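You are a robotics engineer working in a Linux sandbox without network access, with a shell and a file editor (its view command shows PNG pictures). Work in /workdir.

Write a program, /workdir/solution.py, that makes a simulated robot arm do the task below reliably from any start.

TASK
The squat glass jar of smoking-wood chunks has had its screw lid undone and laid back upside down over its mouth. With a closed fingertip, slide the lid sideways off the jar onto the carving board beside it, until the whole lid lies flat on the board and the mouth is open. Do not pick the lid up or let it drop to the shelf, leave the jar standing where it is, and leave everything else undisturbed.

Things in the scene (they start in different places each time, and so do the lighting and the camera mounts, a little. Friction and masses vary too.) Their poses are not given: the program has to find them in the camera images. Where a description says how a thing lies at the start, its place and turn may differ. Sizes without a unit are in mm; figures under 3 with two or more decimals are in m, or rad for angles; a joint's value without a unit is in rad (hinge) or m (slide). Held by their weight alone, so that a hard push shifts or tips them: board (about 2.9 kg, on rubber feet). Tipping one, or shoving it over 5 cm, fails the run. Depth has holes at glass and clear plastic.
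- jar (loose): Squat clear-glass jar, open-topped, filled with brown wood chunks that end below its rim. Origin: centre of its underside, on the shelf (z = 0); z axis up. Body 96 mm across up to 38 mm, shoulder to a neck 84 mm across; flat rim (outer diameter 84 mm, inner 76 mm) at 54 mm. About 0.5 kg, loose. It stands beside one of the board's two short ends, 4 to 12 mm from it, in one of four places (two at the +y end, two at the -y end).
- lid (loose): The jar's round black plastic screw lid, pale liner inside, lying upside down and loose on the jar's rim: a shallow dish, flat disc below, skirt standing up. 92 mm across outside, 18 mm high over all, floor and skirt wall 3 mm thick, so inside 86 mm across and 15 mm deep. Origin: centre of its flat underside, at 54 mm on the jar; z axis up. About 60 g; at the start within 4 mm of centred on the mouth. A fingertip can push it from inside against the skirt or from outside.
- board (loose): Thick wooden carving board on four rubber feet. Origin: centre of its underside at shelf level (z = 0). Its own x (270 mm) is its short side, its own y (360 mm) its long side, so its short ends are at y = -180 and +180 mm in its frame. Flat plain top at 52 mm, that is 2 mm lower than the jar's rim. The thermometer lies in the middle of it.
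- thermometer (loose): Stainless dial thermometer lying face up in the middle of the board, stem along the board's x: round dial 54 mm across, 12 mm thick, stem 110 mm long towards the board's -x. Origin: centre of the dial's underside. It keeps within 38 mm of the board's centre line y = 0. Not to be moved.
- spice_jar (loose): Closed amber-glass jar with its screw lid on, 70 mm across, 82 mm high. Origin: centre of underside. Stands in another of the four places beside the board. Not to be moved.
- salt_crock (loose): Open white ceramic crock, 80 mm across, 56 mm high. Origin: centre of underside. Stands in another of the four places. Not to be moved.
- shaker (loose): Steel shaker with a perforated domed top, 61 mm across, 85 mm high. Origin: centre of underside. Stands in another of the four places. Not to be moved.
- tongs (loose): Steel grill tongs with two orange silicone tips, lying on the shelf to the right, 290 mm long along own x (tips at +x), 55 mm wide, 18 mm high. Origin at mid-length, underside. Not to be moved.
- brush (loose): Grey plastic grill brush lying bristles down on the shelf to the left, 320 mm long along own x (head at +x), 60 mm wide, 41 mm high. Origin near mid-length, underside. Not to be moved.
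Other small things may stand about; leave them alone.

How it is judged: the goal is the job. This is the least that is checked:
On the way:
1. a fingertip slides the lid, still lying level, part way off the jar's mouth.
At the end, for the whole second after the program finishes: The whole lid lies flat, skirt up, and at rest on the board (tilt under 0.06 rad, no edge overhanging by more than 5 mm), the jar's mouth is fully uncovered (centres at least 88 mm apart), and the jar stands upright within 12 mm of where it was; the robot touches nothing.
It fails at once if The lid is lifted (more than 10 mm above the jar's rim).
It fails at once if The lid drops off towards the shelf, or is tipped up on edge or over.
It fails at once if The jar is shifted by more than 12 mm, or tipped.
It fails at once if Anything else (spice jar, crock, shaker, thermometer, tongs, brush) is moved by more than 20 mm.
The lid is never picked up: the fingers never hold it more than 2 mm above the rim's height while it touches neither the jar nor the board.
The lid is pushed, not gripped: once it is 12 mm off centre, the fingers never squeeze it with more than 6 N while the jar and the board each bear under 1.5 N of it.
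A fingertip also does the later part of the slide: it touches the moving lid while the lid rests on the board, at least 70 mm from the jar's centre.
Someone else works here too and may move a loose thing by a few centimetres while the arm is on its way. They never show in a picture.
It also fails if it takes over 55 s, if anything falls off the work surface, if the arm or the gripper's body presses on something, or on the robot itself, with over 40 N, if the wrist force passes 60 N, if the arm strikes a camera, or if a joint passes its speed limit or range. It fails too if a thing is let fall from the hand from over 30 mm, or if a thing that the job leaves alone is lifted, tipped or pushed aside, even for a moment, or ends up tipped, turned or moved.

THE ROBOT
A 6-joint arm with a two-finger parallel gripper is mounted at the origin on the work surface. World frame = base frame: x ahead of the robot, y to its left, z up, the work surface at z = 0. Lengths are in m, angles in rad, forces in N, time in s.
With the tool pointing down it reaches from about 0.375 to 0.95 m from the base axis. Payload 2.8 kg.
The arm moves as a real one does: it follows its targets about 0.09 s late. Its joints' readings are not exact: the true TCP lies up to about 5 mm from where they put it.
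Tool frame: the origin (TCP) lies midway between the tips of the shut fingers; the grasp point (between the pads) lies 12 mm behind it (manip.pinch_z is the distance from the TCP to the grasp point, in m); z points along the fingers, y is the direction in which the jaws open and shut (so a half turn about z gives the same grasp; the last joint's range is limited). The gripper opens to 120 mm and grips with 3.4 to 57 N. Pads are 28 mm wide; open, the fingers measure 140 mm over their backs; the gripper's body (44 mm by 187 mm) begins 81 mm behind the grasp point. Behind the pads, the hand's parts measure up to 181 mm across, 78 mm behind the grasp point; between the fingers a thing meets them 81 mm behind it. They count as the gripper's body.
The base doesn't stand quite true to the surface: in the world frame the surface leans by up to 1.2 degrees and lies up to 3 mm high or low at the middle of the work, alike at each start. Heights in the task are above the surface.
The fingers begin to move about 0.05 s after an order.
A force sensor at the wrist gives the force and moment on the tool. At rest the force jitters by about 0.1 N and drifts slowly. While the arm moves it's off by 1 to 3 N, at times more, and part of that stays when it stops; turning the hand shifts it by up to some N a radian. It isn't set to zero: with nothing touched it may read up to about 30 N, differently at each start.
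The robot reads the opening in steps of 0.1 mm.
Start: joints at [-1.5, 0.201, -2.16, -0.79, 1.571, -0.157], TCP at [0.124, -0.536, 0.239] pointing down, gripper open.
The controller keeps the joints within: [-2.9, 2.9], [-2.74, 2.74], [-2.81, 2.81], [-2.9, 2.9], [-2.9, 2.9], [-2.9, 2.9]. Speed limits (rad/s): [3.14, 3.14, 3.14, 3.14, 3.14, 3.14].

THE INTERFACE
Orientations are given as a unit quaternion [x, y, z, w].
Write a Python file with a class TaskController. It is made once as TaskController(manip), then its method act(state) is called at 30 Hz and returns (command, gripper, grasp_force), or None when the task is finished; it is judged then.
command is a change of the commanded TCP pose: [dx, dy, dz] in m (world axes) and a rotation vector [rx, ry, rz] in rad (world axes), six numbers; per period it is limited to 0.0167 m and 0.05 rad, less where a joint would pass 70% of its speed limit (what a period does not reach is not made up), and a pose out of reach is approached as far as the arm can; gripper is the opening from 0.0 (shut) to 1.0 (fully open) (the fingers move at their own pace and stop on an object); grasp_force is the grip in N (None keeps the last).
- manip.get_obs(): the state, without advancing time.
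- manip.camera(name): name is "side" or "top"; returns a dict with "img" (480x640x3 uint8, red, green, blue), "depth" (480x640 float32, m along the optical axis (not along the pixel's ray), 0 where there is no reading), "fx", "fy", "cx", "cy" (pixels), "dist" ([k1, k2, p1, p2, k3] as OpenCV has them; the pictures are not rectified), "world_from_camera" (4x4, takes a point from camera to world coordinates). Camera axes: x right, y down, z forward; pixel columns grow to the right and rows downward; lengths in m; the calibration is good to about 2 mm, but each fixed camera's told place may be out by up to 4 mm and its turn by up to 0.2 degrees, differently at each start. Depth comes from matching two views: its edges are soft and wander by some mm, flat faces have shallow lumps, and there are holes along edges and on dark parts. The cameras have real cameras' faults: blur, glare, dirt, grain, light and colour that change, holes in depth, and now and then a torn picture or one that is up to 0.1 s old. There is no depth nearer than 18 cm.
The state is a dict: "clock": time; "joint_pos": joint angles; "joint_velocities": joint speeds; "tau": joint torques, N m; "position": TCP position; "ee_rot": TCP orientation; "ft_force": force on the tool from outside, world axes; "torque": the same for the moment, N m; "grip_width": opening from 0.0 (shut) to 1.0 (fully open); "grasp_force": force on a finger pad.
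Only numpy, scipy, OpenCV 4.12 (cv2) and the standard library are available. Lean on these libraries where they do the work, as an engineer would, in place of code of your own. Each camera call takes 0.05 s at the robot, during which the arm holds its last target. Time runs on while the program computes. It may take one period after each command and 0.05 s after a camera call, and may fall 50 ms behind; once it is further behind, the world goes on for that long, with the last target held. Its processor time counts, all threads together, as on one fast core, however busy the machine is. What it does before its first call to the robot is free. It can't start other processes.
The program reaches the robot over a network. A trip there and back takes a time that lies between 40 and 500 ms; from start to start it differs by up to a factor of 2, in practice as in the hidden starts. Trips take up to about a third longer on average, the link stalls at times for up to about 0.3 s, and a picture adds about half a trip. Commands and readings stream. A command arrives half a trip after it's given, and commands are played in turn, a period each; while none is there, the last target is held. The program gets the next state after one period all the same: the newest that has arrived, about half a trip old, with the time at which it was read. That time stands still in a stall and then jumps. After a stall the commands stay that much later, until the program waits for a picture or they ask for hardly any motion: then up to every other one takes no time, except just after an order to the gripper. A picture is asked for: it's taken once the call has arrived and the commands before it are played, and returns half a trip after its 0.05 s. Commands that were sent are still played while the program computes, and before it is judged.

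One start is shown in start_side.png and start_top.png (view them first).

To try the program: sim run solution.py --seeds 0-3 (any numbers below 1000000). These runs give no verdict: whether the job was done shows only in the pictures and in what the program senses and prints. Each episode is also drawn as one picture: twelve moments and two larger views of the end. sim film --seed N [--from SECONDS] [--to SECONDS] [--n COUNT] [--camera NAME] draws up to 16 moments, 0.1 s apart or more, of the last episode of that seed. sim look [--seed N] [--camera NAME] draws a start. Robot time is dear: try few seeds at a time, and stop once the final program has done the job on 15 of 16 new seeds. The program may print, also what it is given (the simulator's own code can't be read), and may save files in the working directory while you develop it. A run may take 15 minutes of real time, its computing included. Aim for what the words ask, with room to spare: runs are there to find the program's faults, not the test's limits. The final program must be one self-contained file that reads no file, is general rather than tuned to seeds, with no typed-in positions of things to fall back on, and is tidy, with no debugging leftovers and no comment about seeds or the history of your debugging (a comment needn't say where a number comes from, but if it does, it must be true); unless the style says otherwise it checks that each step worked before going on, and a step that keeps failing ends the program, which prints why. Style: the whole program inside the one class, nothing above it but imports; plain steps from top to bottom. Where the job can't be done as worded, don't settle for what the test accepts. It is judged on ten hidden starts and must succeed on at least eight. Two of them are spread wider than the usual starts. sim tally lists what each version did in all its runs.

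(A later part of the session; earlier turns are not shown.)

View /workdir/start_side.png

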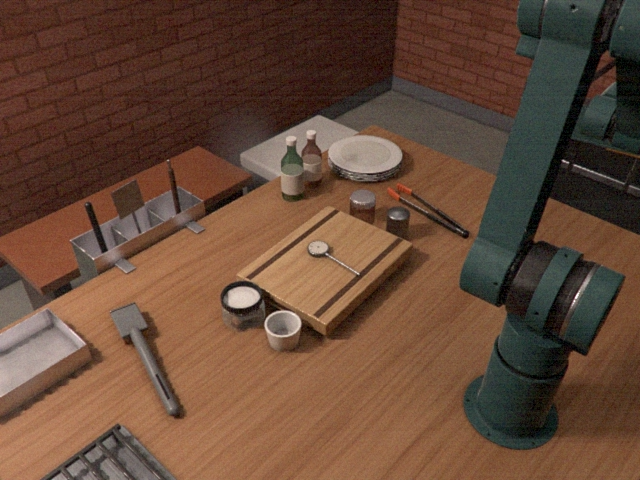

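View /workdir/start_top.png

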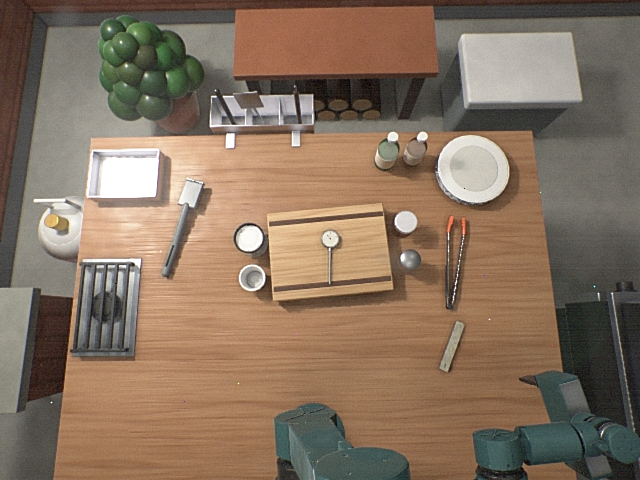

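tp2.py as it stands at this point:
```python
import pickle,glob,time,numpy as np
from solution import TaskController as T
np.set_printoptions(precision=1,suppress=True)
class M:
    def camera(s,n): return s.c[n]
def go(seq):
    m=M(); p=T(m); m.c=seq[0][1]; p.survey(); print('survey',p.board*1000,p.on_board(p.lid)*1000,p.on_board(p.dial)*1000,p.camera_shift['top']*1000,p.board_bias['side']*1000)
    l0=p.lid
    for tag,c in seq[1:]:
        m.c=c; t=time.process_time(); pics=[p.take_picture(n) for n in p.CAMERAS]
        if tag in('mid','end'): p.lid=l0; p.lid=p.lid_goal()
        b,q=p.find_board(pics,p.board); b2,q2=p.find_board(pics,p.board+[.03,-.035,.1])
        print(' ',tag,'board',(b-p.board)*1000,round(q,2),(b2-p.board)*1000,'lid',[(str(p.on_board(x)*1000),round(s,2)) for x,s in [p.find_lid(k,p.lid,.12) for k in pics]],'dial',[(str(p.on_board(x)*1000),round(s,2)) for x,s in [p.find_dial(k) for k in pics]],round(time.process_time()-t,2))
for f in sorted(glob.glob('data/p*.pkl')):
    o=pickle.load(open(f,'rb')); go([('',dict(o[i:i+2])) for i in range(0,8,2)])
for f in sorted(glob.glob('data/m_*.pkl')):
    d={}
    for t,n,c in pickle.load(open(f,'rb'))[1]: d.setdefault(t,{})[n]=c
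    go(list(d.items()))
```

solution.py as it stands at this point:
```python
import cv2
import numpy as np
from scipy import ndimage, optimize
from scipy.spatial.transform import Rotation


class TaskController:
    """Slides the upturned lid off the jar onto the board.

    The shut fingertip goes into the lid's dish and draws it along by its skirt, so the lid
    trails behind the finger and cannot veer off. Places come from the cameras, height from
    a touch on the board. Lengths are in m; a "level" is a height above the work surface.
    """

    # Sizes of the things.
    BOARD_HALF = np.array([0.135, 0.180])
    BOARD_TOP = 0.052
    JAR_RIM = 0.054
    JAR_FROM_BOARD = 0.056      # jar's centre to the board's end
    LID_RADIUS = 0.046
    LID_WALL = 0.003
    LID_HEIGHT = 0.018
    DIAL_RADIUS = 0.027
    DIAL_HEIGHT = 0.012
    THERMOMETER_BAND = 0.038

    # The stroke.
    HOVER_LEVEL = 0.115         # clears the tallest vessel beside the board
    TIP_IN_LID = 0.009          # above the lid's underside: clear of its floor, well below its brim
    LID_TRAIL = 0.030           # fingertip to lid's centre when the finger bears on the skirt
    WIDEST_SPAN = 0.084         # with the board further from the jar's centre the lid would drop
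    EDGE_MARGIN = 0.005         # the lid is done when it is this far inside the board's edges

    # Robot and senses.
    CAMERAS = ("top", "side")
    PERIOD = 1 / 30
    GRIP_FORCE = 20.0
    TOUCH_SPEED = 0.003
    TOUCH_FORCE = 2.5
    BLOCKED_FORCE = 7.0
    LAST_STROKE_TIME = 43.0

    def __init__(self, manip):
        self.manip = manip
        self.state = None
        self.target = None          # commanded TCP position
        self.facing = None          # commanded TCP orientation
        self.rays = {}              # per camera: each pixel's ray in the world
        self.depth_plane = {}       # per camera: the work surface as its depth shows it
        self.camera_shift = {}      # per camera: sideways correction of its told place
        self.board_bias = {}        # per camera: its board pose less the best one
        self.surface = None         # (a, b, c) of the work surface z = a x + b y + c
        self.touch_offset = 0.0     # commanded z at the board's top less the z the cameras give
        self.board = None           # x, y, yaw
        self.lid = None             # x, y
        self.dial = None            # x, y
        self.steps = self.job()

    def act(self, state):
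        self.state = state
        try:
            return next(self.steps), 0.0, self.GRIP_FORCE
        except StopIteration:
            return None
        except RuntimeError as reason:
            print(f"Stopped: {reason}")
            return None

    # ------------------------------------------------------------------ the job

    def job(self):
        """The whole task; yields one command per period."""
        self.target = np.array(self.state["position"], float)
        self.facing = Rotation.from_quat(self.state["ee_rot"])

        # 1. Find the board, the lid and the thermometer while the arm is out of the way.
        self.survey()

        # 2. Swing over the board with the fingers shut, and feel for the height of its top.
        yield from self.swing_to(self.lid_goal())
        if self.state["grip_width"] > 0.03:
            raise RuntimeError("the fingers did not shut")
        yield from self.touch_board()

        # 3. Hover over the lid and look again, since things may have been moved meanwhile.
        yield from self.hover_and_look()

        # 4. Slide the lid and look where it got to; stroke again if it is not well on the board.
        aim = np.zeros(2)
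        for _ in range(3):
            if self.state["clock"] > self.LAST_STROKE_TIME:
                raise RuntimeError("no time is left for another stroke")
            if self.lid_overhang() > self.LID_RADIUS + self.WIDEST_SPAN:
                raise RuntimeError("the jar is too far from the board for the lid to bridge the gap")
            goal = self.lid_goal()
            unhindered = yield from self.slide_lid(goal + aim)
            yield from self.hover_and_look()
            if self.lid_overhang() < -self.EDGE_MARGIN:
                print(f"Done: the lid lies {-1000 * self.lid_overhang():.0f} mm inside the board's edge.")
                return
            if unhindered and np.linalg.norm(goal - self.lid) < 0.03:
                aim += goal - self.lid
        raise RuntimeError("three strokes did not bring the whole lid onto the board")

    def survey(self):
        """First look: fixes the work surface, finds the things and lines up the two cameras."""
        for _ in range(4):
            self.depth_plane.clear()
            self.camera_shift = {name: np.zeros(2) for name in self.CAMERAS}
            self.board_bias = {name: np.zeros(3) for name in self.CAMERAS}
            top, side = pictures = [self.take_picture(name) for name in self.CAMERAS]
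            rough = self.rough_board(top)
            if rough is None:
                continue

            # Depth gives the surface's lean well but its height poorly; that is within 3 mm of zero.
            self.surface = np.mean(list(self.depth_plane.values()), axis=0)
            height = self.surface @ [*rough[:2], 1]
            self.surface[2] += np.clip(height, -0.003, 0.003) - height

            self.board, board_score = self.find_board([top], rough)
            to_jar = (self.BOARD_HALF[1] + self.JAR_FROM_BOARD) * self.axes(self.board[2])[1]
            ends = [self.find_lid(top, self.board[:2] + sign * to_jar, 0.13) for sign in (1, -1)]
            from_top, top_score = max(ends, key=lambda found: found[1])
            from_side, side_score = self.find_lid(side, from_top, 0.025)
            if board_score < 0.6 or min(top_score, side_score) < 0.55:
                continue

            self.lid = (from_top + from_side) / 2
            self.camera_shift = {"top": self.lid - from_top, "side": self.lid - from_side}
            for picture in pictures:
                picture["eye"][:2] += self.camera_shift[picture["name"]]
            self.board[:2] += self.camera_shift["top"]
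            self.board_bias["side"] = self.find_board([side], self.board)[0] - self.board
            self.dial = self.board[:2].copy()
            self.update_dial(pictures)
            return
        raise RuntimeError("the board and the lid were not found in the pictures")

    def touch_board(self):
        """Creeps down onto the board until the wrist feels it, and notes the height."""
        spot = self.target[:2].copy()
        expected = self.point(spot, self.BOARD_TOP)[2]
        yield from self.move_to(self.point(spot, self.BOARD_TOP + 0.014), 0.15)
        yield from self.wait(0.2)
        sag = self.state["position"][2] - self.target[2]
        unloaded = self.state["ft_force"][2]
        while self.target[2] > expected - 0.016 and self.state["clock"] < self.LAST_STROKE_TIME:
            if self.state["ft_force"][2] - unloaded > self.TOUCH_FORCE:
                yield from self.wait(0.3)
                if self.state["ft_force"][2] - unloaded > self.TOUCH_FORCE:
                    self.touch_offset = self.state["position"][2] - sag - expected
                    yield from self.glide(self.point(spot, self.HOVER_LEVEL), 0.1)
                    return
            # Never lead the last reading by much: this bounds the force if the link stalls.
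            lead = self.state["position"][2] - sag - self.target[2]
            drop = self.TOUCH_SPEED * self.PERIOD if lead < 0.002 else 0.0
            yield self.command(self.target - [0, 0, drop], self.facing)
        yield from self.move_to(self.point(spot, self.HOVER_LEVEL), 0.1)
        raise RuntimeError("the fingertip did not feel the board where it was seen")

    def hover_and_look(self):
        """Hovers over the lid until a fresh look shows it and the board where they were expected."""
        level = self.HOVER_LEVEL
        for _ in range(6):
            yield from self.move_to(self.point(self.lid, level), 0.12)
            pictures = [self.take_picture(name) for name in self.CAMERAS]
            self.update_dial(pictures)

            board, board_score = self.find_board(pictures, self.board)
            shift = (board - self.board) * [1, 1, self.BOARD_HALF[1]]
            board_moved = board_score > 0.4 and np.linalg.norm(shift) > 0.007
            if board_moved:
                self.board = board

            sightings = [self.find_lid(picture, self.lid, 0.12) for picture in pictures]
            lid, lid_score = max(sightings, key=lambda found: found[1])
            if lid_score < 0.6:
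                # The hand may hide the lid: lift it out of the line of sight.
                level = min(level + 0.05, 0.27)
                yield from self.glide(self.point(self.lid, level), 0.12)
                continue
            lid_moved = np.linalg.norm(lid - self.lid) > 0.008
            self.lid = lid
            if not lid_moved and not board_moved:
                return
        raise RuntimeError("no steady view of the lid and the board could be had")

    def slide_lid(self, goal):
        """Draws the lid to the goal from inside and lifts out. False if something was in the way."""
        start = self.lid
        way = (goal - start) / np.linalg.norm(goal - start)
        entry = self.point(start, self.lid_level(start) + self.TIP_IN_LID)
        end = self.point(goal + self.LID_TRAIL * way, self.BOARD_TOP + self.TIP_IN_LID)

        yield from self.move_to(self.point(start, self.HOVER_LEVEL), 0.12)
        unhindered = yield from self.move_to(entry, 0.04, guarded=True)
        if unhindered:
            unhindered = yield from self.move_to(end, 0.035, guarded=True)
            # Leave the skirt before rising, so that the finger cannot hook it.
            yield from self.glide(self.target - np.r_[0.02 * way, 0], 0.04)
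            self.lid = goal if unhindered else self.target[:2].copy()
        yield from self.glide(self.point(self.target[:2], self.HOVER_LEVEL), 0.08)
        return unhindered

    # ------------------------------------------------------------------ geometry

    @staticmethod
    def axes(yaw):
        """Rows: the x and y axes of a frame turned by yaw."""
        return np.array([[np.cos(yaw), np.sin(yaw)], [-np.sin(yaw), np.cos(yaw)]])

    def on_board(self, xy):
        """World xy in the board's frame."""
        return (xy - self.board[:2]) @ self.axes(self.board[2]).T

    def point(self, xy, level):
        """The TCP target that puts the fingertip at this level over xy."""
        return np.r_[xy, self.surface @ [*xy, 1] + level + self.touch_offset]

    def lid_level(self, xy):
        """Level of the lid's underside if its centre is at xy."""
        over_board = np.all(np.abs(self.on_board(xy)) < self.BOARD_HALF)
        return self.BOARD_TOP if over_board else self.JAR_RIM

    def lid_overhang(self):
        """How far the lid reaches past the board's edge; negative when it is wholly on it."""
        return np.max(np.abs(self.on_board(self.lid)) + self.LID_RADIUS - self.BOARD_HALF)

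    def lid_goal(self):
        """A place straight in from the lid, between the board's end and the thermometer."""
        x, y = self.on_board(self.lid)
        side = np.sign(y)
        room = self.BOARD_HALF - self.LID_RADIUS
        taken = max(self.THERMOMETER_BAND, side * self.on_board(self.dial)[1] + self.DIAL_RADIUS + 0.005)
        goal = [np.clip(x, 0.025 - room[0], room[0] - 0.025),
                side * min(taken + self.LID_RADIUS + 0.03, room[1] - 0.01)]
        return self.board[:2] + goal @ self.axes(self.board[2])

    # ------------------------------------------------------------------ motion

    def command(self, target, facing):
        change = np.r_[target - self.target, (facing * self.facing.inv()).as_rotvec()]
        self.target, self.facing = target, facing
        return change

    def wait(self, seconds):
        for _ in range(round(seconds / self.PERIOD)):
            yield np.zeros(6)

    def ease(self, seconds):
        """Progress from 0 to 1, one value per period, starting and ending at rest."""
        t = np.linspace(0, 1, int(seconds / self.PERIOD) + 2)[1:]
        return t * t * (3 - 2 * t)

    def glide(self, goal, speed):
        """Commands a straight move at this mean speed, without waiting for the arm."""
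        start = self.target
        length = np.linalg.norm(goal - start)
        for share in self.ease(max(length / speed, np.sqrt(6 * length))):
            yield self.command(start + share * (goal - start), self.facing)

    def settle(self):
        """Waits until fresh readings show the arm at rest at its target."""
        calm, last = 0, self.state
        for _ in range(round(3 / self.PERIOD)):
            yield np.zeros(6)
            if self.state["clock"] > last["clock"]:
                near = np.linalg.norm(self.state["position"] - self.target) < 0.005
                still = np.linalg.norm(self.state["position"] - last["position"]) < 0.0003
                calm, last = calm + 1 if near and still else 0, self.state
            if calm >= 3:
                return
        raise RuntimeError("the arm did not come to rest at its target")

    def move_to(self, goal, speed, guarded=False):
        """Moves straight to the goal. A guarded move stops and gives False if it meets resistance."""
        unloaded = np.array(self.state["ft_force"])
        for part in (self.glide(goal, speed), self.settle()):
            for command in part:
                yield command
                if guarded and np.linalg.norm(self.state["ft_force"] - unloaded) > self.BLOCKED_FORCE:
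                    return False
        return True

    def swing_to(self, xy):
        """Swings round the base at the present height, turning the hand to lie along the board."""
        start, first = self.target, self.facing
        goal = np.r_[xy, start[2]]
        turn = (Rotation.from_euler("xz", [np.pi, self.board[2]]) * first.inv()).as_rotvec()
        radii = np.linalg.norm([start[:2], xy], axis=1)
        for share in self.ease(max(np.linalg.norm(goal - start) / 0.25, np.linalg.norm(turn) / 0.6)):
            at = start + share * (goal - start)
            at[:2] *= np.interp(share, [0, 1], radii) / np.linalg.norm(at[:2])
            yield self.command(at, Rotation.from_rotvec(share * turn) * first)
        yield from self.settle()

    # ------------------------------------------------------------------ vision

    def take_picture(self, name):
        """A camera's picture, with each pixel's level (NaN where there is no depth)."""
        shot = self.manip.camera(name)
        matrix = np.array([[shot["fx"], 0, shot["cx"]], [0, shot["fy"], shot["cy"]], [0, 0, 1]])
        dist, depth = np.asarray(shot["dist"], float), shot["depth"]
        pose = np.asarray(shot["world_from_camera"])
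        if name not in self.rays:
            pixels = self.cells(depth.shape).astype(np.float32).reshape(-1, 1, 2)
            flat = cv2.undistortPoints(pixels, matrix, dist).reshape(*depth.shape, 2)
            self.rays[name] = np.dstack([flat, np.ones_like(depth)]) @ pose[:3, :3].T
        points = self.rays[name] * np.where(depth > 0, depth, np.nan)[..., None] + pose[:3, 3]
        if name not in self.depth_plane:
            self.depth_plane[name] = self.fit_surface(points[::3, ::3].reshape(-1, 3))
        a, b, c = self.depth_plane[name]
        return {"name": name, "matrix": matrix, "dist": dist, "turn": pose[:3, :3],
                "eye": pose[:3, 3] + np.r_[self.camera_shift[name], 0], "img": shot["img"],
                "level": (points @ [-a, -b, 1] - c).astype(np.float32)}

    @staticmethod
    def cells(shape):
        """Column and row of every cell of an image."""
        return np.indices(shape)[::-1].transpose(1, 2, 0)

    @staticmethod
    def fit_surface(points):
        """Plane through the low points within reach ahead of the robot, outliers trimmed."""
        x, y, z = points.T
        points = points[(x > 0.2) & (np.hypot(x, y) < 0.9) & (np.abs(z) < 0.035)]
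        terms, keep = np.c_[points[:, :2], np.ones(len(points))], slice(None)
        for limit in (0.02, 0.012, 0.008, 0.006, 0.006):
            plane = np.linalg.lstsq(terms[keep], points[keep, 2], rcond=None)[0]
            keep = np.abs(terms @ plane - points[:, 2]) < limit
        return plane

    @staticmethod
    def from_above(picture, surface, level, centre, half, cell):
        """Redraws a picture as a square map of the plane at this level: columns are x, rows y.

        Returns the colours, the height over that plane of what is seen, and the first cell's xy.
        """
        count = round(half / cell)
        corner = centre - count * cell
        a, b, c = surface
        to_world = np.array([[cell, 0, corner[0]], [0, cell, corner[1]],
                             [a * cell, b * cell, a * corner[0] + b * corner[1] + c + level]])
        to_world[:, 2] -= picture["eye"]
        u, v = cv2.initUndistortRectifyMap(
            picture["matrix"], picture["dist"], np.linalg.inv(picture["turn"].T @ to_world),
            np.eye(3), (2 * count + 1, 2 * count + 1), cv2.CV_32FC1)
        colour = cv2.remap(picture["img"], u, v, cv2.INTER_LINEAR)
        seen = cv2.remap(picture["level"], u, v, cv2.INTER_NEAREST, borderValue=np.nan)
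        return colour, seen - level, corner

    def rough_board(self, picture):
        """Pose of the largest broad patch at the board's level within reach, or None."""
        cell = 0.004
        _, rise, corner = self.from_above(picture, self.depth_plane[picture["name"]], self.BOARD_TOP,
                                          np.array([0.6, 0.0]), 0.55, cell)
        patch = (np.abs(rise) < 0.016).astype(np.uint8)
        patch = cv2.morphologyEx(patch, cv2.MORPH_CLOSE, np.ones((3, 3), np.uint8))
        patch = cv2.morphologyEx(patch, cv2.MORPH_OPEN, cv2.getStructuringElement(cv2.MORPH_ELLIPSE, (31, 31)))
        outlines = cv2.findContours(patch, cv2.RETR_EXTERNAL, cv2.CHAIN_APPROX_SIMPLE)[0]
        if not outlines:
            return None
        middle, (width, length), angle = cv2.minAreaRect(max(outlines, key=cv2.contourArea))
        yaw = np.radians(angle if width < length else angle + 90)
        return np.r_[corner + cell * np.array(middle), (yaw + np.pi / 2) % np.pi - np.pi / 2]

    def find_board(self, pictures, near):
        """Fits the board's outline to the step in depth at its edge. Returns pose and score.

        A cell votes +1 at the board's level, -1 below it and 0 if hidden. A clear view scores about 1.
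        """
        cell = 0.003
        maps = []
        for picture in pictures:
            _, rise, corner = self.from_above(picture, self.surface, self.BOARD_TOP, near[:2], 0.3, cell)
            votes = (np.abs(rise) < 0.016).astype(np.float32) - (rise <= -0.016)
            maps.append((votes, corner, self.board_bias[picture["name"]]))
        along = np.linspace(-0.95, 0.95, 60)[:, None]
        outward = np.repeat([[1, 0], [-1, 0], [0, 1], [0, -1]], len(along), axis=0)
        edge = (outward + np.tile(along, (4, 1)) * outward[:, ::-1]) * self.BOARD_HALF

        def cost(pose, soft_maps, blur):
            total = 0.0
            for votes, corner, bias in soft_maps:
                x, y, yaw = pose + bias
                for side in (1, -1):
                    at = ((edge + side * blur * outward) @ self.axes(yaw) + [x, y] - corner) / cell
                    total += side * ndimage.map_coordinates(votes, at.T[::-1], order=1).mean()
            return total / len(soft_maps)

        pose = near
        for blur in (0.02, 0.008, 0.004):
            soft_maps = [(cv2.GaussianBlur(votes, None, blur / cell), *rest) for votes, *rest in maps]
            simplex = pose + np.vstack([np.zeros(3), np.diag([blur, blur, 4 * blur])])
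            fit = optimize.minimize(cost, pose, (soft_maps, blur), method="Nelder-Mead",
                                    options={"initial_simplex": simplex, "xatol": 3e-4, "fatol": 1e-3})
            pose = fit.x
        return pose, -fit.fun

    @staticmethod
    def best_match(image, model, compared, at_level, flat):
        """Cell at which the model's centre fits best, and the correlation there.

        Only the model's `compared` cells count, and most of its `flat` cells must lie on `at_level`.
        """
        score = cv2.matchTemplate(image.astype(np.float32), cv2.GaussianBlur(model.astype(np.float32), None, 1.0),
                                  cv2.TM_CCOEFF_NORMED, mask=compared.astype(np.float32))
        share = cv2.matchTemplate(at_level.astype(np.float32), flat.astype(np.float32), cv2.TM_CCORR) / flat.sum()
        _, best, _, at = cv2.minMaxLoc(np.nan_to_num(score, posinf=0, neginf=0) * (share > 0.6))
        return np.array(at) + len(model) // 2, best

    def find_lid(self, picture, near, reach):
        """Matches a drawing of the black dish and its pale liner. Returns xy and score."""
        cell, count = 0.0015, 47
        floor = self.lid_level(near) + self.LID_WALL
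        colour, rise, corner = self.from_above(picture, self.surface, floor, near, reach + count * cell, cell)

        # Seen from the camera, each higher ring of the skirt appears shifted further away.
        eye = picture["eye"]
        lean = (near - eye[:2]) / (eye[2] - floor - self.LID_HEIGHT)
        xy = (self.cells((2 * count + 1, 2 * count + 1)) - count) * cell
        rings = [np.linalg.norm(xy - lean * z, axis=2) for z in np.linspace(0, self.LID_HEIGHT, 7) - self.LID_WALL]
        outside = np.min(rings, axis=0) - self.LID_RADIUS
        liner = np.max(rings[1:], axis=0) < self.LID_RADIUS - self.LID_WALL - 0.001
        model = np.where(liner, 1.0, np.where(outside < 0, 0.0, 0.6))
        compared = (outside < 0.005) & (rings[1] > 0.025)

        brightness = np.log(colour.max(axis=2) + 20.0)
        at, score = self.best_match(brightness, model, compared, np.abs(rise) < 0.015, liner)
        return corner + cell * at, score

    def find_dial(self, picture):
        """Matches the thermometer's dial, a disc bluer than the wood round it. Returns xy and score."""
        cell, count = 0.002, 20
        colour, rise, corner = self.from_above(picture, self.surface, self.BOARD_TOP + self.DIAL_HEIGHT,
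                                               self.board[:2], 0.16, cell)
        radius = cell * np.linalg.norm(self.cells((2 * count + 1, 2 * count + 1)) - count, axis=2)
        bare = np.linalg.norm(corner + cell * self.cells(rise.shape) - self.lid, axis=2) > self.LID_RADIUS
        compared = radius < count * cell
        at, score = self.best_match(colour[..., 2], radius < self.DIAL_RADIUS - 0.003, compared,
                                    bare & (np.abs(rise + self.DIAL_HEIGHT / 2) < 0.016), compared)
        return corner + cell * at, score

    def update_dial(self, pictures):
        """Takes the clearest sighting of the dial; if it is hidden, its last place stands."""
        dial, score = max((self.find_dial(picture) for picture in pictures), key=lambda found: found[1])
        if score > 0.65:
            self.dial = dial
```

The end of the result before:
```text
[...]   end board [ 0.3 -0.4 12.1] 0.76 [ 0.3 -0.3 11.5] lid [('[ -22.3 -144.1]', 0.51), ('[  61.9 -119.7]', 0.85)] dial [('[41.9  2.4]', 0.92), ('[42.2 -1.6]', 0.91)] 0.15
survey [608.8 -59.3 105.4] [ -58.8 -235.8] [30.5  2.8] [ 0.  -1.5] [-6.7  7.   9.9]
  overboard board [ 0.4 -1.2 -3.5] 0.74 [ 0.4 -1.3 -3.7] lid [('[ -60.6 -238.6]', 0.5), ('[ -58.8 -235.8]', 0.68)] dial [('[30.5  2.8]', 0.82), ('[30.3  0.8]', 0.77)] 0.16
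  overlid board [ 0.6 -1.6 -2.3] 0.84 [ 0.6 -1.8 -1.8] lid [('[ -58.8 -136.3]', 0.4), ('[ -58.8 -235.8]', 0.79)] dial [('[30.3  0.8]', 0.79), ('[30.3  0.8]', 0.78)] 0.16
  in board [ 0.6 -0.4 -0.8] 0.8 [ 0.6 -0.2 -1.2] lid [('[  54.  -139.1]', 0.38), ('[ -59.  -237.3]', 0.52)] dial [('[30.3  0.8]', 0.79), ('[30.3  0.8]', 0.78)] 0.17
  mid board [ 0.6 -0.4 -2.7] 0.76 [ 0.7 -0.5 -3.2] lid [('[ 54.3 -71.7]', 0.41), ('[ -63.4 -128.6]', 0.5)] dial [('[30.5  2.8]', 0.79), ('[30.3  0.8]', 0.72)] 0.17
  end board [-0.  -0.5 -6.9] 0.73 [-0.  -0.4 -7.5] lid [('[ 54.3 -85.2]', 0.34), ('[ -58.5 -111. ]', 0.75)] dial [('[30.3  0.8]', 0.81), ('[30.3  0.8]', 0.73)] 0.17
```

```bash
cd /workdir; python3 - <<'E'
s=open('solution.py').read()
s=s.replace('''        brightness = np.log(colour.max(axis=2) + 20.0)
        at, score = self.best_match(brightness, model, compared, np.abs(rise) < 0.015, liner)
''','''        # The liner lies at the floor's level, and is less red than the wood whatever the light.
        blueness = (colour[..., 2] + 5.0) / (colour[..., 0] + 5.0)
        wood = np.median(blueness[~(rise > 0.015)]) if np.any(rise < 0.015) else np.inf
        like_liner = (np.abs(rise) < 0.015) & (blueness > 1.15 * wood)
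        at, score = self.best_match(np.log(colour.max(axis=2) + 20.0), model, compared, like_liner, liner)
''').replace('blueness[~(rise > 0.015)]','blueness[rise < 0.015]')
s=s.replace('def best_match(image, model, compared, at_level, flat):','def best_match(image, model, compared, plausible, flat):').replace('must lie on `at_level`','must lie on `plausible` ones').replace('at_level.astype','plausible.astype')
open('solution.py','w').write(s)
E
python3 tp2.py | cut -c1-170 | sed 's/board.*lid/lid/'; cat solution.py wrap.txt > dbg.py; sim run dbg.py --seeds 2-5
```

```text
survey [556.1 -92.2  -3.8] [-63.  235.8] [28.   0.1] [0.7 3. ] [ -9.9   6.3 -11.4]
   lid [('[-61.5 235.8]', 0.89), ('[-63.  235.8]', 0.83)] dial [('[28.   0.1]', 0.92), ('[30.   0.1]', 0.91)] 0.16
   lid [('[-61.5 235.8]', 0.88), ('[-63.  235.8]', 0.83)] dial [('[28.   0.1]', 0.92), ('[30.   0.1]', 0.91)] 0.18
   lid [('[-61.5 235.8]', 0.88), ('[-63.  235.8]', 0.83)] dial [('[28.   0.1]', 0.92), ('[30.   0.1]', 0.91)] 0.22
survey [608.8 -59.3 105.4] [ -58.8 -235.8] [30.5  2.8] [ 0.  -1.5] [-6.7  7.   9.9]
   lid [('[ -58.8 -235.8]', 0.91), ('[ -58.8 -235.8]', 0.83)] dial [('[30.5  2.8]', 0.83), ('[30.3  0.8]', 0.79)] 0.17
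   lid [('[ -58.8 -235.8]', 0.9), ('[ -58.8 -235.8]', 0.83)] dial [('[30.5  2.8]', 0.83), ('[30.3  0.8]', 0.76)] 0.16
   lid [('[ -58.8 -235.8]', 0.91), ('[ -58.8 -235.8]', 0.83)] dial [('[30.5  2.8]', 0.79), ('[30.3  0.8]', 0.79)] 0.16
survey [ 603.8  -15.7 -116.2] [  53.  -237.4] [40.   2.6] [0.8 0.8] [-6.1  8.  -3.9]
   lid [('[  53.  -237.4]', 0.88), ('[  53.  -237.4]', 0.89)] dial [('[40.   2.6]', 0.86), ('[40.   2.6]', 0.84)] 0.16
   lid [('[  53.  -237.4]', 0.89), ('[  53.  -237.4]', 0.89)] dial [('[40.   2.6]', 0.86), ('[40.   2.6]', 0.84)] 0.16
   lid [('[  53.  -237.4]', 0.89), ('[  53.  -237.4]', 0.89)] dial [('[40.   2.6]', 0.86), ('[40.   2.6]', 0.84)] 0.16
survey [549.2  66.5 -58. ] [  57.1 -235.7] [41.9  2.4] [-3.   4.5] [-7.3  1.8  0.5]
   lid [('[  57.1 -235.7]', 0.86), ('[  57.1 -235.7]', 0.9)] dial [('[41.9  2.4]', 0.93), ('[42.3 -3.6]', 0.9)] 0.16
   lid [('[  57.1 -235.7]', 0.86), ('[  57.1 -235.7]', 0.9)] dial [('[41.9  2.4]', 0.92), ('[42.3 -3.6]', 0.9)] 0.16
   lid [('[  57.1 -235.7]', 0.86), ('[  57.1 -235.7]', 0.9)] dial [('[41.9  2.4]', 0.93), ('[42.3 -3.6]', 0.9)] 0.16
survey [549.2  66.5 -58. ] [  57.1 -235.7] [41.9  2.4] [-3.   4.5] [-7.3  1.8  0.5]
  overlid [('[  55.6 -235.8]', 0.74), ('[  57.1 -235.7]', 0.83)] dial [('[41.9  2.4]', 0.91), ('[42.2 -1.6]', 0.9)] 0.1
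  overlid lid [('[ -55.8 -362.4]', 0.0), ('[  57.2 -237.2]', 0.87)] dial [('[41.9  2.4]', 0.92), ('[42.3 -3.6]', 0.9)] 0.16
  in lid [('[ -55.8 -362.4]', 0.0), ('[  55.6 -235.8]', 0.64)] dial [('[41.9  2.4]', 0.92), ('[42.3 -3.6]', 0.9)] 0.16
  mid lid [('[23.3  2.7]', 0.16), ('[  61.3 -134.8]', 0.46)] dial [('[41.9  2.4]', 0.92), ('[42.2 -1.6]', 0.9)] 0.16
  end lid [('[ 45.5 -18.5]', 0.24), ('[  61.9 -119.7]', 0.85)] dial [('[41.9  2.4]', 0.92), ('[42.2 -1.6]', 0.91)] 0.16
survey [608.8 -59.3 105.4] [ -58.8 -235.8] [30.5  2.8] [ 0.  -1.5] [-6.7  7.   9.9]
  overlid [('[ -60.6 -238.6]', 0.5), ('[ -58.8 -235.8]', 0.68)] dial [('[30.5  2.8]', 0.82), ('[30.3  0.8]', 0.77)] 0.1
  overlid lid [('[-190.8 -342.5]', -0.0), ('[ -58.8 -235.8]', 0.79)] dial [('[30.3  0.8]', 0.79), ('[30.3  0.8]', 0.78)] 0.17
  in lid [('[-190.8 -342.5]', -0.0), ('[ -59.  -237.3]', 0.52)] dial [('[30.3  0.8]', 0.79), ('[30.3  0.8]', 0.78)] 0.17
  mid lid [('[ 53.1 -11.2]', 0.33), ('[ -65.2 -131.4]', 0.45)] dial [('[30.5  2.8]', 0.79), ('[30.3  0.8]', 0.72)] 0.17
  end lid [('[-190.8 -220.7]', -0.0), ('[ -58.5 -111. ]', 0.75)] dial [('[30.3  0.8]', 0.81), ('[30.3  0.8]', 0.73)] 0.17
seed 2: ran (25.5 s, 0.1 s of it while the program computed)
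  peaks (forces smoothed over 0.04 s; joint_speed as a share of its limit): {'wrist_N': 16.17, 'joint_speed': 0.24}
  printed:
         board 1 [ 603.1  -16.5 -116.2] 1.02
      t=0.0 lid top [499.9  87.4] -0.0 local [-114.5   91.3]
      t=0.0 lid top [ 628.2 -258.4] 0.89 local [  53.  -237.4]
      t=0.0 lid side [ 629.7 -256.9] 0.89 local [  54.3 -235.7]
         board 1 [ 597.7   -7.7 -120.1] 0.8
         dial top [40.   2.6] 0.86
         dial side [40.   2.6] 0.84
         dial top [40.   2.6] 0.83
         dial side [40.   2.6] 0.83
         board 2 [ 604.8  -17.1 -123.1] 0.81
      t=14.6 lid top [ 509.  -377.6] 0.0 local [ -52.3 -370.5]
      t=14.6 lid side [ 629.  -259.1] 0.88 local [  53.2 -238.9]
      stroke to [  53.2 -114. ] touch -5.4 surface [15.5 11.2 -6.1]
      unhindered True maxF [0.9 1.7 1.3]
         dial top [40.   2.6] 0.86
         dial side [40.   2.6] 0.84
         board 2 [ 603.7  -16.7 -123.3] 0.71
      t=23.6 lid top [ 523.4 -255.1] 0.0 local [ -52.1 -247.1]
      t=23.6 lid side [ 647.9 -135.1] 0.83 local [  57.7 -113.5]
    Done: the lid lies 21 mm inside the board's edge.
      file 29511
seed 3: ran (24.65 s, 0.07 s of it while the program computed)
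  peaks (forces smoothed over 0.04 s; joint_speed as a share of its limit): {'wrist_N': 15.07, 'joint_speed': 0.29}
  printed:
         board 1 [555.4 -95.2  -3.8] 1.07
      t=0.0 lid top [493.3 140.8] 0.88 local [-63.  235.8]
      t=0.0 lid top [ 424.  -461.7] -0.0 local [-130. -367.]
      t=0.0 lid side [494.8 146.8] 0.83 local [-61.5 241.8]
         board 1 [546.2 -85.9 -15.2] 0.68
         dial top [28.   0.1] 0.92
         dial side [30.   0.1] 0.91
         dial top [28.   0.1] 0.91
         dial side [ 15.6 114.1] 0.44
         board 2 [556.4 -90.8  -4.9] 0.67
      t=13.9 lid top [374.   23.8] 0.0 local [-182.5  115.3]
      t=13.9 lid side [494.  143.8] 0.8 local [-63.  235.8]
      stroke to [-63. 114.] touch -5.3 surface [12.7  7.4 -4.2]
      unhindered True maxF [1.4 1.6 1. ]
         dial top [28.   0.1] 0.91
         dial side [-42.2  39.8] 0.65
         board 2 [555.3 -90.7   4.8] 0.69
      t=22.8 lid top [373.6 -97.9] 0.0 local [-182.5   -6.5]
      t=22.8 lid side [496.6  22.1] 0.84 local [-60. 114.]
    Done: the lid lies 20 mm inside the board's edge.
      file 32380
seed 4: ran (23.1 s, 0.07 s of it while the program computed)
  peaks (forces smoothed over 0.04 s; joint_speed as a share of its limit): {'wrist_N': 13.21, 'joint_speed': 0.26}
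  printed:
         board 1 [500.3  49.8 -53.5] 0.99
      t=0.0 lid top [382.4 154.9] -0.0 local [-123.3   98.7]
      t=0.0 lid top [ 543.2 -193.4] 0.9 local [  55.8 -240.5]
      t=0.0 lid side [ 543.2 -193.4] 0.9 local [  55.8 -240.5]
         board 1 [491.5  55.4 -46. ] 0.81
         dial top [48.4 -5.4] 0.88
         dial side [48.4 -5.4] 0.9
         dial top [48.4 -5.4] 0.87
         dial side [48.3 -3.4] 0.89
         board 2 [500.1  48.7 -48.7] 0.71
      t=12.5 lid top [ 423.2 -313.4] 0.0 local [ -57.6 -366.8]
      t=12.5 lid side [ 541.7 -193.4] 0.88 local [  54.3 -240.6]
      stroke to [  54.3 -114. ] touch -0.2 surface [12.2 11.1 -9. ]
      unhindered True maxF [1.4 1.7 1.2]
         dial top [46.3 -3.5] 0.8
         dial side [50.4 -5.3] 0.89
         board 2 [501.5  49.2 -41.8] 0.73
      t=21.2 lid top [ 428.5 -187. ] 0.0 local [ -59.1 -240.2]
      t=21.2 lid side [550. -67.] 0.85 local [  55.8 -113.9]
    Done: the lid lies 20 mm inside the board's edge.
      file 31498
seed 5: ran (24.22 s, 0.12 s of it while the program computed)
  peaks (forces smoothed over 0.04 s; joint_speed as a share of its limit): {'wrist_N': 17.39, 'joint_speed': 0.25}
  printed:
         board 1 [551.9   6.7  73.4] 0.96
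      t=0.0 lid top [404.1 111.6] -0.0 local [-139.7  115.4]
      t=0.0 lid top [ 617.2 -228.6] 0.91 local [  47.9 -239.5]
      t=0.0 lid side [ 623.2 -227.1] 0.83 local [  54.  -238.5]
         board 1 [545.5   9.3  75.1] 0.8
         dial top [54.1  0. ] 0.86
         dial side [54. -2.] 0.81
         dial top [56.1 -0.1] 0.84
         dial side [54. -2.] 0.81
         board 2 [555.3   5.2  66.2] 0.75
      t=13.6 lid top [ 500.2 -347.9] 0.0 local [ -80.6 -350.4]
      t=13.6 lid side [ 620.2 -227.9] 0.81 local [  47.9 -239.5]
      stroke to [  47.9 -114. ] touch -0.7 surface [14.7 10.8 -9.3]
      unhindered True maxF [2.  1.7 1.3]
         dial top [54.1  0. ] 0.78
         dial side [54. -2.] 0.81
         board 2 [554.9   7.2  76.4] 0.69
      t=22.3 lid top [ 491.  -222.7] -0.0 local [ -80.6 -224.9]
      t=22.3 lid side [ 617.  -104.2] 0.79 local [  53.7 -115.9]
    Done: the lid lies 18 mm inside the board's edge.
      file 30141
seed 2 drawn, picture: /workdir/pics/film_10_2.png
seed 3 drawn, picture: /workdir/pics/film_10_3.png
seed 4 drawn, picture: /workdir/pics/film_10_4.png
seed 5 drawn, picture: /workdir/pics/film_10_5.png
4 run
```

View /workdir/pics/film_10_3.png

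```bash
cd /workdir; sim film --seed 4 --from 15 --to 20 --n 16
```

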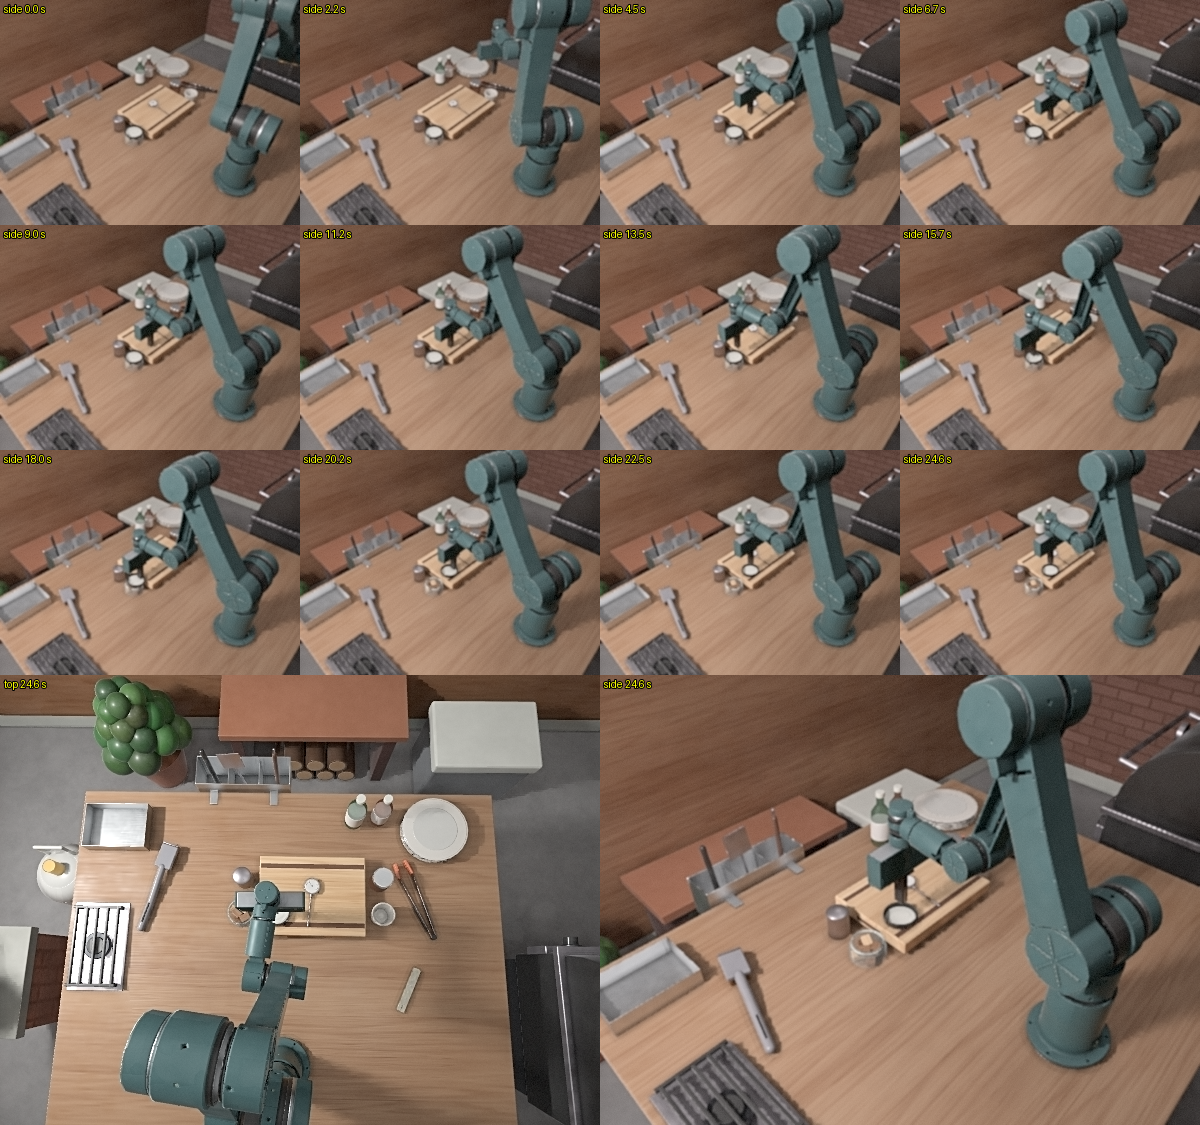

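```text
picture: /workdir/pics/part_0_4.png
```

View /workdir/pics/part_0_4.png

```bash
cd /workdir; cat > tl.py <<'E'
import pickle,sys,numpy as np
np.set_printoptions(precision=1,suppress=True,linewidth=200)
log,pics,b,l,s=pickle.load(open(f'data/r_{sys.argv[1]}.pkl','rb'))
f0=log[0][1]['ft_force']
F=np.array([x[1]['ft_force']-f0 for x in log]); k=F[:,2].argmax()
for i,(p,st) in enumerate(log):
    if i%12==0 or (abs(i-k)<20 and i%2==0): print(i,round(st['clock'],2),p*1000,(st['position']-p)*1000,'lvl',round((st['position'][2]-s@[*st['position'][:2],1])*1000,1),F[i])
E
python3 tl.py 31498
```

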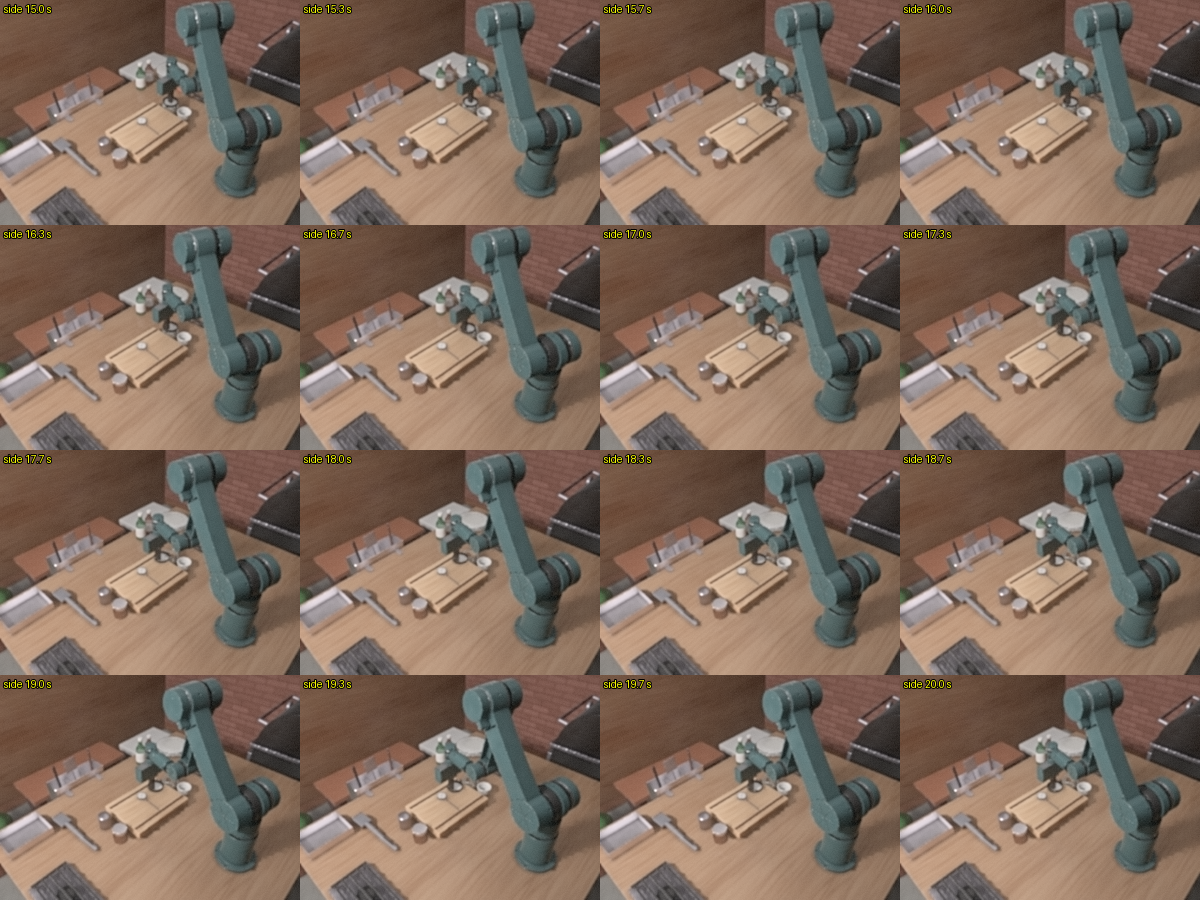

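```text
0 0.0 [ 124.5 -534.5  237.4] [-0.3 -0.1  0. ] lvl 250.8 [0. 0. 0.]
12 0.87 [ 165.4 -523.7  237.4] [-35.4  -9.7   0.2] lvl 251.0 [ 0.5  1.1 -0.4]
24 1.24 [ 268.  -480.4  237.4] [-78.  -35.9   1.3] lvl 251.1 [ 0.7 -0.6  0.4]
36 1.67 [ 401.1 -378.3  237.4] [-97.3 -81.7   2.1] lvl 249.9 [-1.   0.5  0.6]
48 2.07 [ 499.4 -236.4  237.4] [ -65.5 -105.5    3.3] lvl 248.2 [1.5 0.8 1.7]
60 2.44 [ 539.9 -122.   237.4] [-27.6 -87.2   4.1] lvl 246.6 [ 0.9 -0.3  0.4]
72 2.86 [549.7 -69.4 237.4] [ -5.3 -33.9   4.7] lvl 245.7 [ 0.8 -0.3 -1. ]
84 3.27 [550.  -67.1 237.4] [-0.  -1.4  1.8] lvl 242.2 [ 1.1  0.1 -0.1]
96 3.64 [550.  -67.1 196.6] [ 2.2 -2.  41.3] lvl 240.9 [ 0.7  1.1 -0.2]
108 3.97 [550.  -67.1 110.4] [ 4.2 -2.7 81.8] lvl 195.3 [ 0.6 -1.1 -0.5]
120 4.47 [550.  -67.1  63. ] [ 3.6 -2.3 53.4] lvl 119.3 [ 0.1  1.  -1.3]
132 4.88 [550.  -67.1  63. ] [ 1.6 -1.9  2. ] lvl 68.0 [ 0.8  0.6 -0.3]
144 5.27 [550.  -67.1  63. ] [ 0.6 -1.6  1.7] lvl 67.7 [0.9 0.1 0.1]
156 5.67 [550.  -67.1  62. ] [ 0.3 -1.5  2.5] lvl 67.5 [0.8 0.2 0.3]
168 6.08 [550.  -67.1  60.8] [-0.2 -1.   1.7] lvl 65.5 [ 0.8  0.1 -0.2]
180 6.47 [550.  -67.1  59.6] [-0.2 -1.   1.7] lvl 64.3 [ 0.6 -0.3  0.1]
192 6.86 [550.  -67.1  58.4] [-0.3 -0.8  1.7] lvl 63.1 [ 0.9 -0.2  0.3]
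204 7.27 [550.  -67.1  57.2] [-0.5 -0.7  1.6] lvl 61.8 [ 1.  -0.1  0.4]
216 7.67 [550.  -67.1  56. ] [-0.7 -0.7  1.5] lvl 60.5 [ 0.9  0.1 -0.2]
228 8.07 [550.  -67.1  54.8] [-0.9 -0.6  1.4] lvl 59.2 [ 1.   0.3 -0.3]
240 8.47 [550.  -67.1  53.6] [-0.  -0.9  1.8] lvl 58.4 [ 0.8  0.6 -0. ]
252 8.88 [550.  -67.1  52.4] [ 0.1 -0.9  1.8] lvl 57.2 [ 0.8 -0.2 -0. ]
264 9.24 [550.  -67.1  51.2] [ 0.1 -0.9  1.9] lvl 56.1 [ 1.  -0.   0.3]
276 9.67 [550.  -67.1  50. ] [ 0.1 -0.9  1.8] lvl 54.8 [ 1.  -0.1  0.5]
286 10.0 [550.  -67.1  49. ] [ 0.  -1.2  1.8] lvl 53.9 [ 0.7 -0.4  0.3]
288 10.05 [550.  -67.1  48.8] [ 0.  -1.3  1.9] lvl 53.7 [ 0.4 -0.   0. ]
290 10.13 [550.  -67.1  48.6] [ 0.  -1.4  1.9] lvl 53.5 [0.2 0.1 0.9]
292 10.2 [550.  -67.1  48.5] [ 0.  -1.4  1.9] lvl 53.4 [-1.4  0.6  3.3]
294 10.27 [550.  -67.1  48.5] [ 0.1 -1.4  1.9] lvl 53.4 [-3.2  0.9  5.7]
296 10.32 [550.  -67.1  48.5] [ 0.1 -1.4  1.9] lvl 53.4 [-4.4  1.3  7.7]
298 10.41 [550.  -67.1  48.5] [ 0.1 -1.4  1.8] lvl 53.3 [-6.7  1.7 10.7]
300 10.47 [550.  -67.1  48.5] [ 0.1 -1.4  1.8] lvl 53.3 [-6.9  1.8 11.2]
302 10.53 [550.  -67.1  50.4] [ 0.1 -1.4 -0.1] lvl 53.3 [-6.9  1.7 11.1]
304 10.61 [550.  -67.1  55.7] [ 0.1 -1.4 -5.4] lvl 53.3 [-6.8  1.9 11.2]
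306 10.67 [550.  -67.1  63.4] [  0.1  -1.4 -13.1] lvl 53.3 [-6.8  1.8 11.1]
308 10.71 [550.  -67.1  72.7] [  0.1  -1.4 -22.4] lvl 53.3 [-6.8  1.8 11.1]
310 10.81 [550.  -67.1  82.6] [ -0.   -1.4 -31.9] lvl 53.7 [ 1.  -0.2 -1. ]
312 10.86 [550.  -67.1  92.3] [ -0.5  -1.6 -38.8] lvl 56.6 [-0.1 -0.  -1.5]
314 10.94 [550.  -67.1 100.9] [  1.6  -1.9 -36. ] lvl 67.9 [1.3 0.4 0.1]
316 11.01 [550.  -67.1 107.5] [  2.8  -2.3 -32.2] lvl 78.3 [0.5 0.6 0.3]
318 11.06 [550.  -67.1 111.2] [  3.2  -2.3 -28.1] lvl 86.2 [0.3 1.4 0.3]
320 11.11 [549.9 -67.4 111.7] [  3.7  -2.2 -20.8] lvl 93.9 [ 0.5 -0.2  0.1]
322 11.21 [549.8 -70.2 111.7] [ 3.8  0.6 -7.7] lvl 107.0 [ 0.1 -0.2  0.5]
324 11.27 [549.5 -75.3 111.6] [ 3.8  5.9 -2.2] lvl 112.4 [0.9 0.2 0.9]
336 11.68 [ 546.3 -136.1  110.9] [ 0.4 40.9  0.8] lvl 115.1 [ 1.7  0.4 -0.3]
348 12.07 [ 543.4 -190.3  110.3] [ 1.3 27.7  2.4] lvl 116.8 [ 0.7  0.2 -0.4]
360 12.46 [ 543.2 -193.4  110.2] [-0.2 -1.5  1. ] lvl 115.8 [0.7 0.3 0. ]
372 13.33 [ 541.7 -193.4  107.1] [ 1.3 -1.3  4.2] lvl 115.8 [0.3 0.8 0.4]
384 13.73 [ 541.7 -193.4   88.1] [ 0.5 -1.5 14.5] lvl 107.1 [0.6 0.1 0.2]
396 14.13 [ 541.7 -193.4   66.3] [-0.  -1.2 13.7] lvl 84.6 [1.1 0.9 0.3]
408 14.53 [ 541.7 -193.4   58.2] [-1.3 -0.5  3. ] lvl 65.8 [ 0.8 -0.1  0.8]
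420 14.93 [ 541.7 -192.5   58.2] [-1.4 -1.4  0.3] lvl 63.1 [0.7 0.  0.3]
432 15.33 [ 542.1 -185.8   58.2] [-0.5 -8.8  1.2] lvl 63.9 [ 1.1 -0.5 -0. ]
444 15.72 [ 542.8 -173.7   58.2] [  0.2 -10.6   0.4] lvl 63.1 [ 0.4 -0.4  0. ]
456 16.13 [ 543.6 -157.4   58.2] [ -0.6 -11.5   0.4] lvl 62.8 [ 0.5 -0.1 -0.3]
468 16.53 [ 544.6 -138.3   58.2] [ -0.7 -14.7   1.1] lvl 63.3 [ 0.9 -0.5 -0.3]
480 16.93 [ 545.7 -117.8   58.1] [ -0.7 -16.    1.1] lvl 63.1 [ 0.8 -0.2  0.3]
492 17.32 [546.9 -97.1  58.1] [ -0.7 -16.    1.1] lvl 62.8 [1.  0.5 0.7]
504 17.73 [547.9 -77.6  58.1] [ -0.7 -14.7   1.1] lvl 62.6 [ 1.2 -0.5  0.4]
516 18.12 [548.8 -60.5  58.1] [ -0.7 -13.6   1.1] lvl 62.3 [ 2.  -0.1  0.5]
528 18.52 [549.5 -47.2  58.1] [ -0.5 -10.4   1.1] lvl 62.1 [ 0.6 -0.7  0.2]
540 18.93 [550.  -39.   58.1] [-0.3 -6.6  1.1] lvl 61.9 [ 0.6 -0.1  0.7]
552 19.33 [550.1 -37.   58.1] [-0.  -2.   1.1] lvl 61.9 [ 0.7 -0.5  0.4]
564 19.72 [549.3 -51.8  58.1] [ 0.8 13.5  1.1] lvl 61.8 [ 0.6 -0.1  0.4]
576 20.13 [549. -57.  72.] [ -0.7  -0.5 -12.9] lvl 62.0 [ 0.6  0.1 -0.1]
588 20.52 [549.  -57.  110.5] [  1.9  -1.6 -19.6] lvl 93.8 [ 0.7 -0.4  0.1]
600 20.93 [548.5 -67.  111.7] [-0.1  6.8  1.2] lvl 115.9 [ 0.1  0.2 -0.7]
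```

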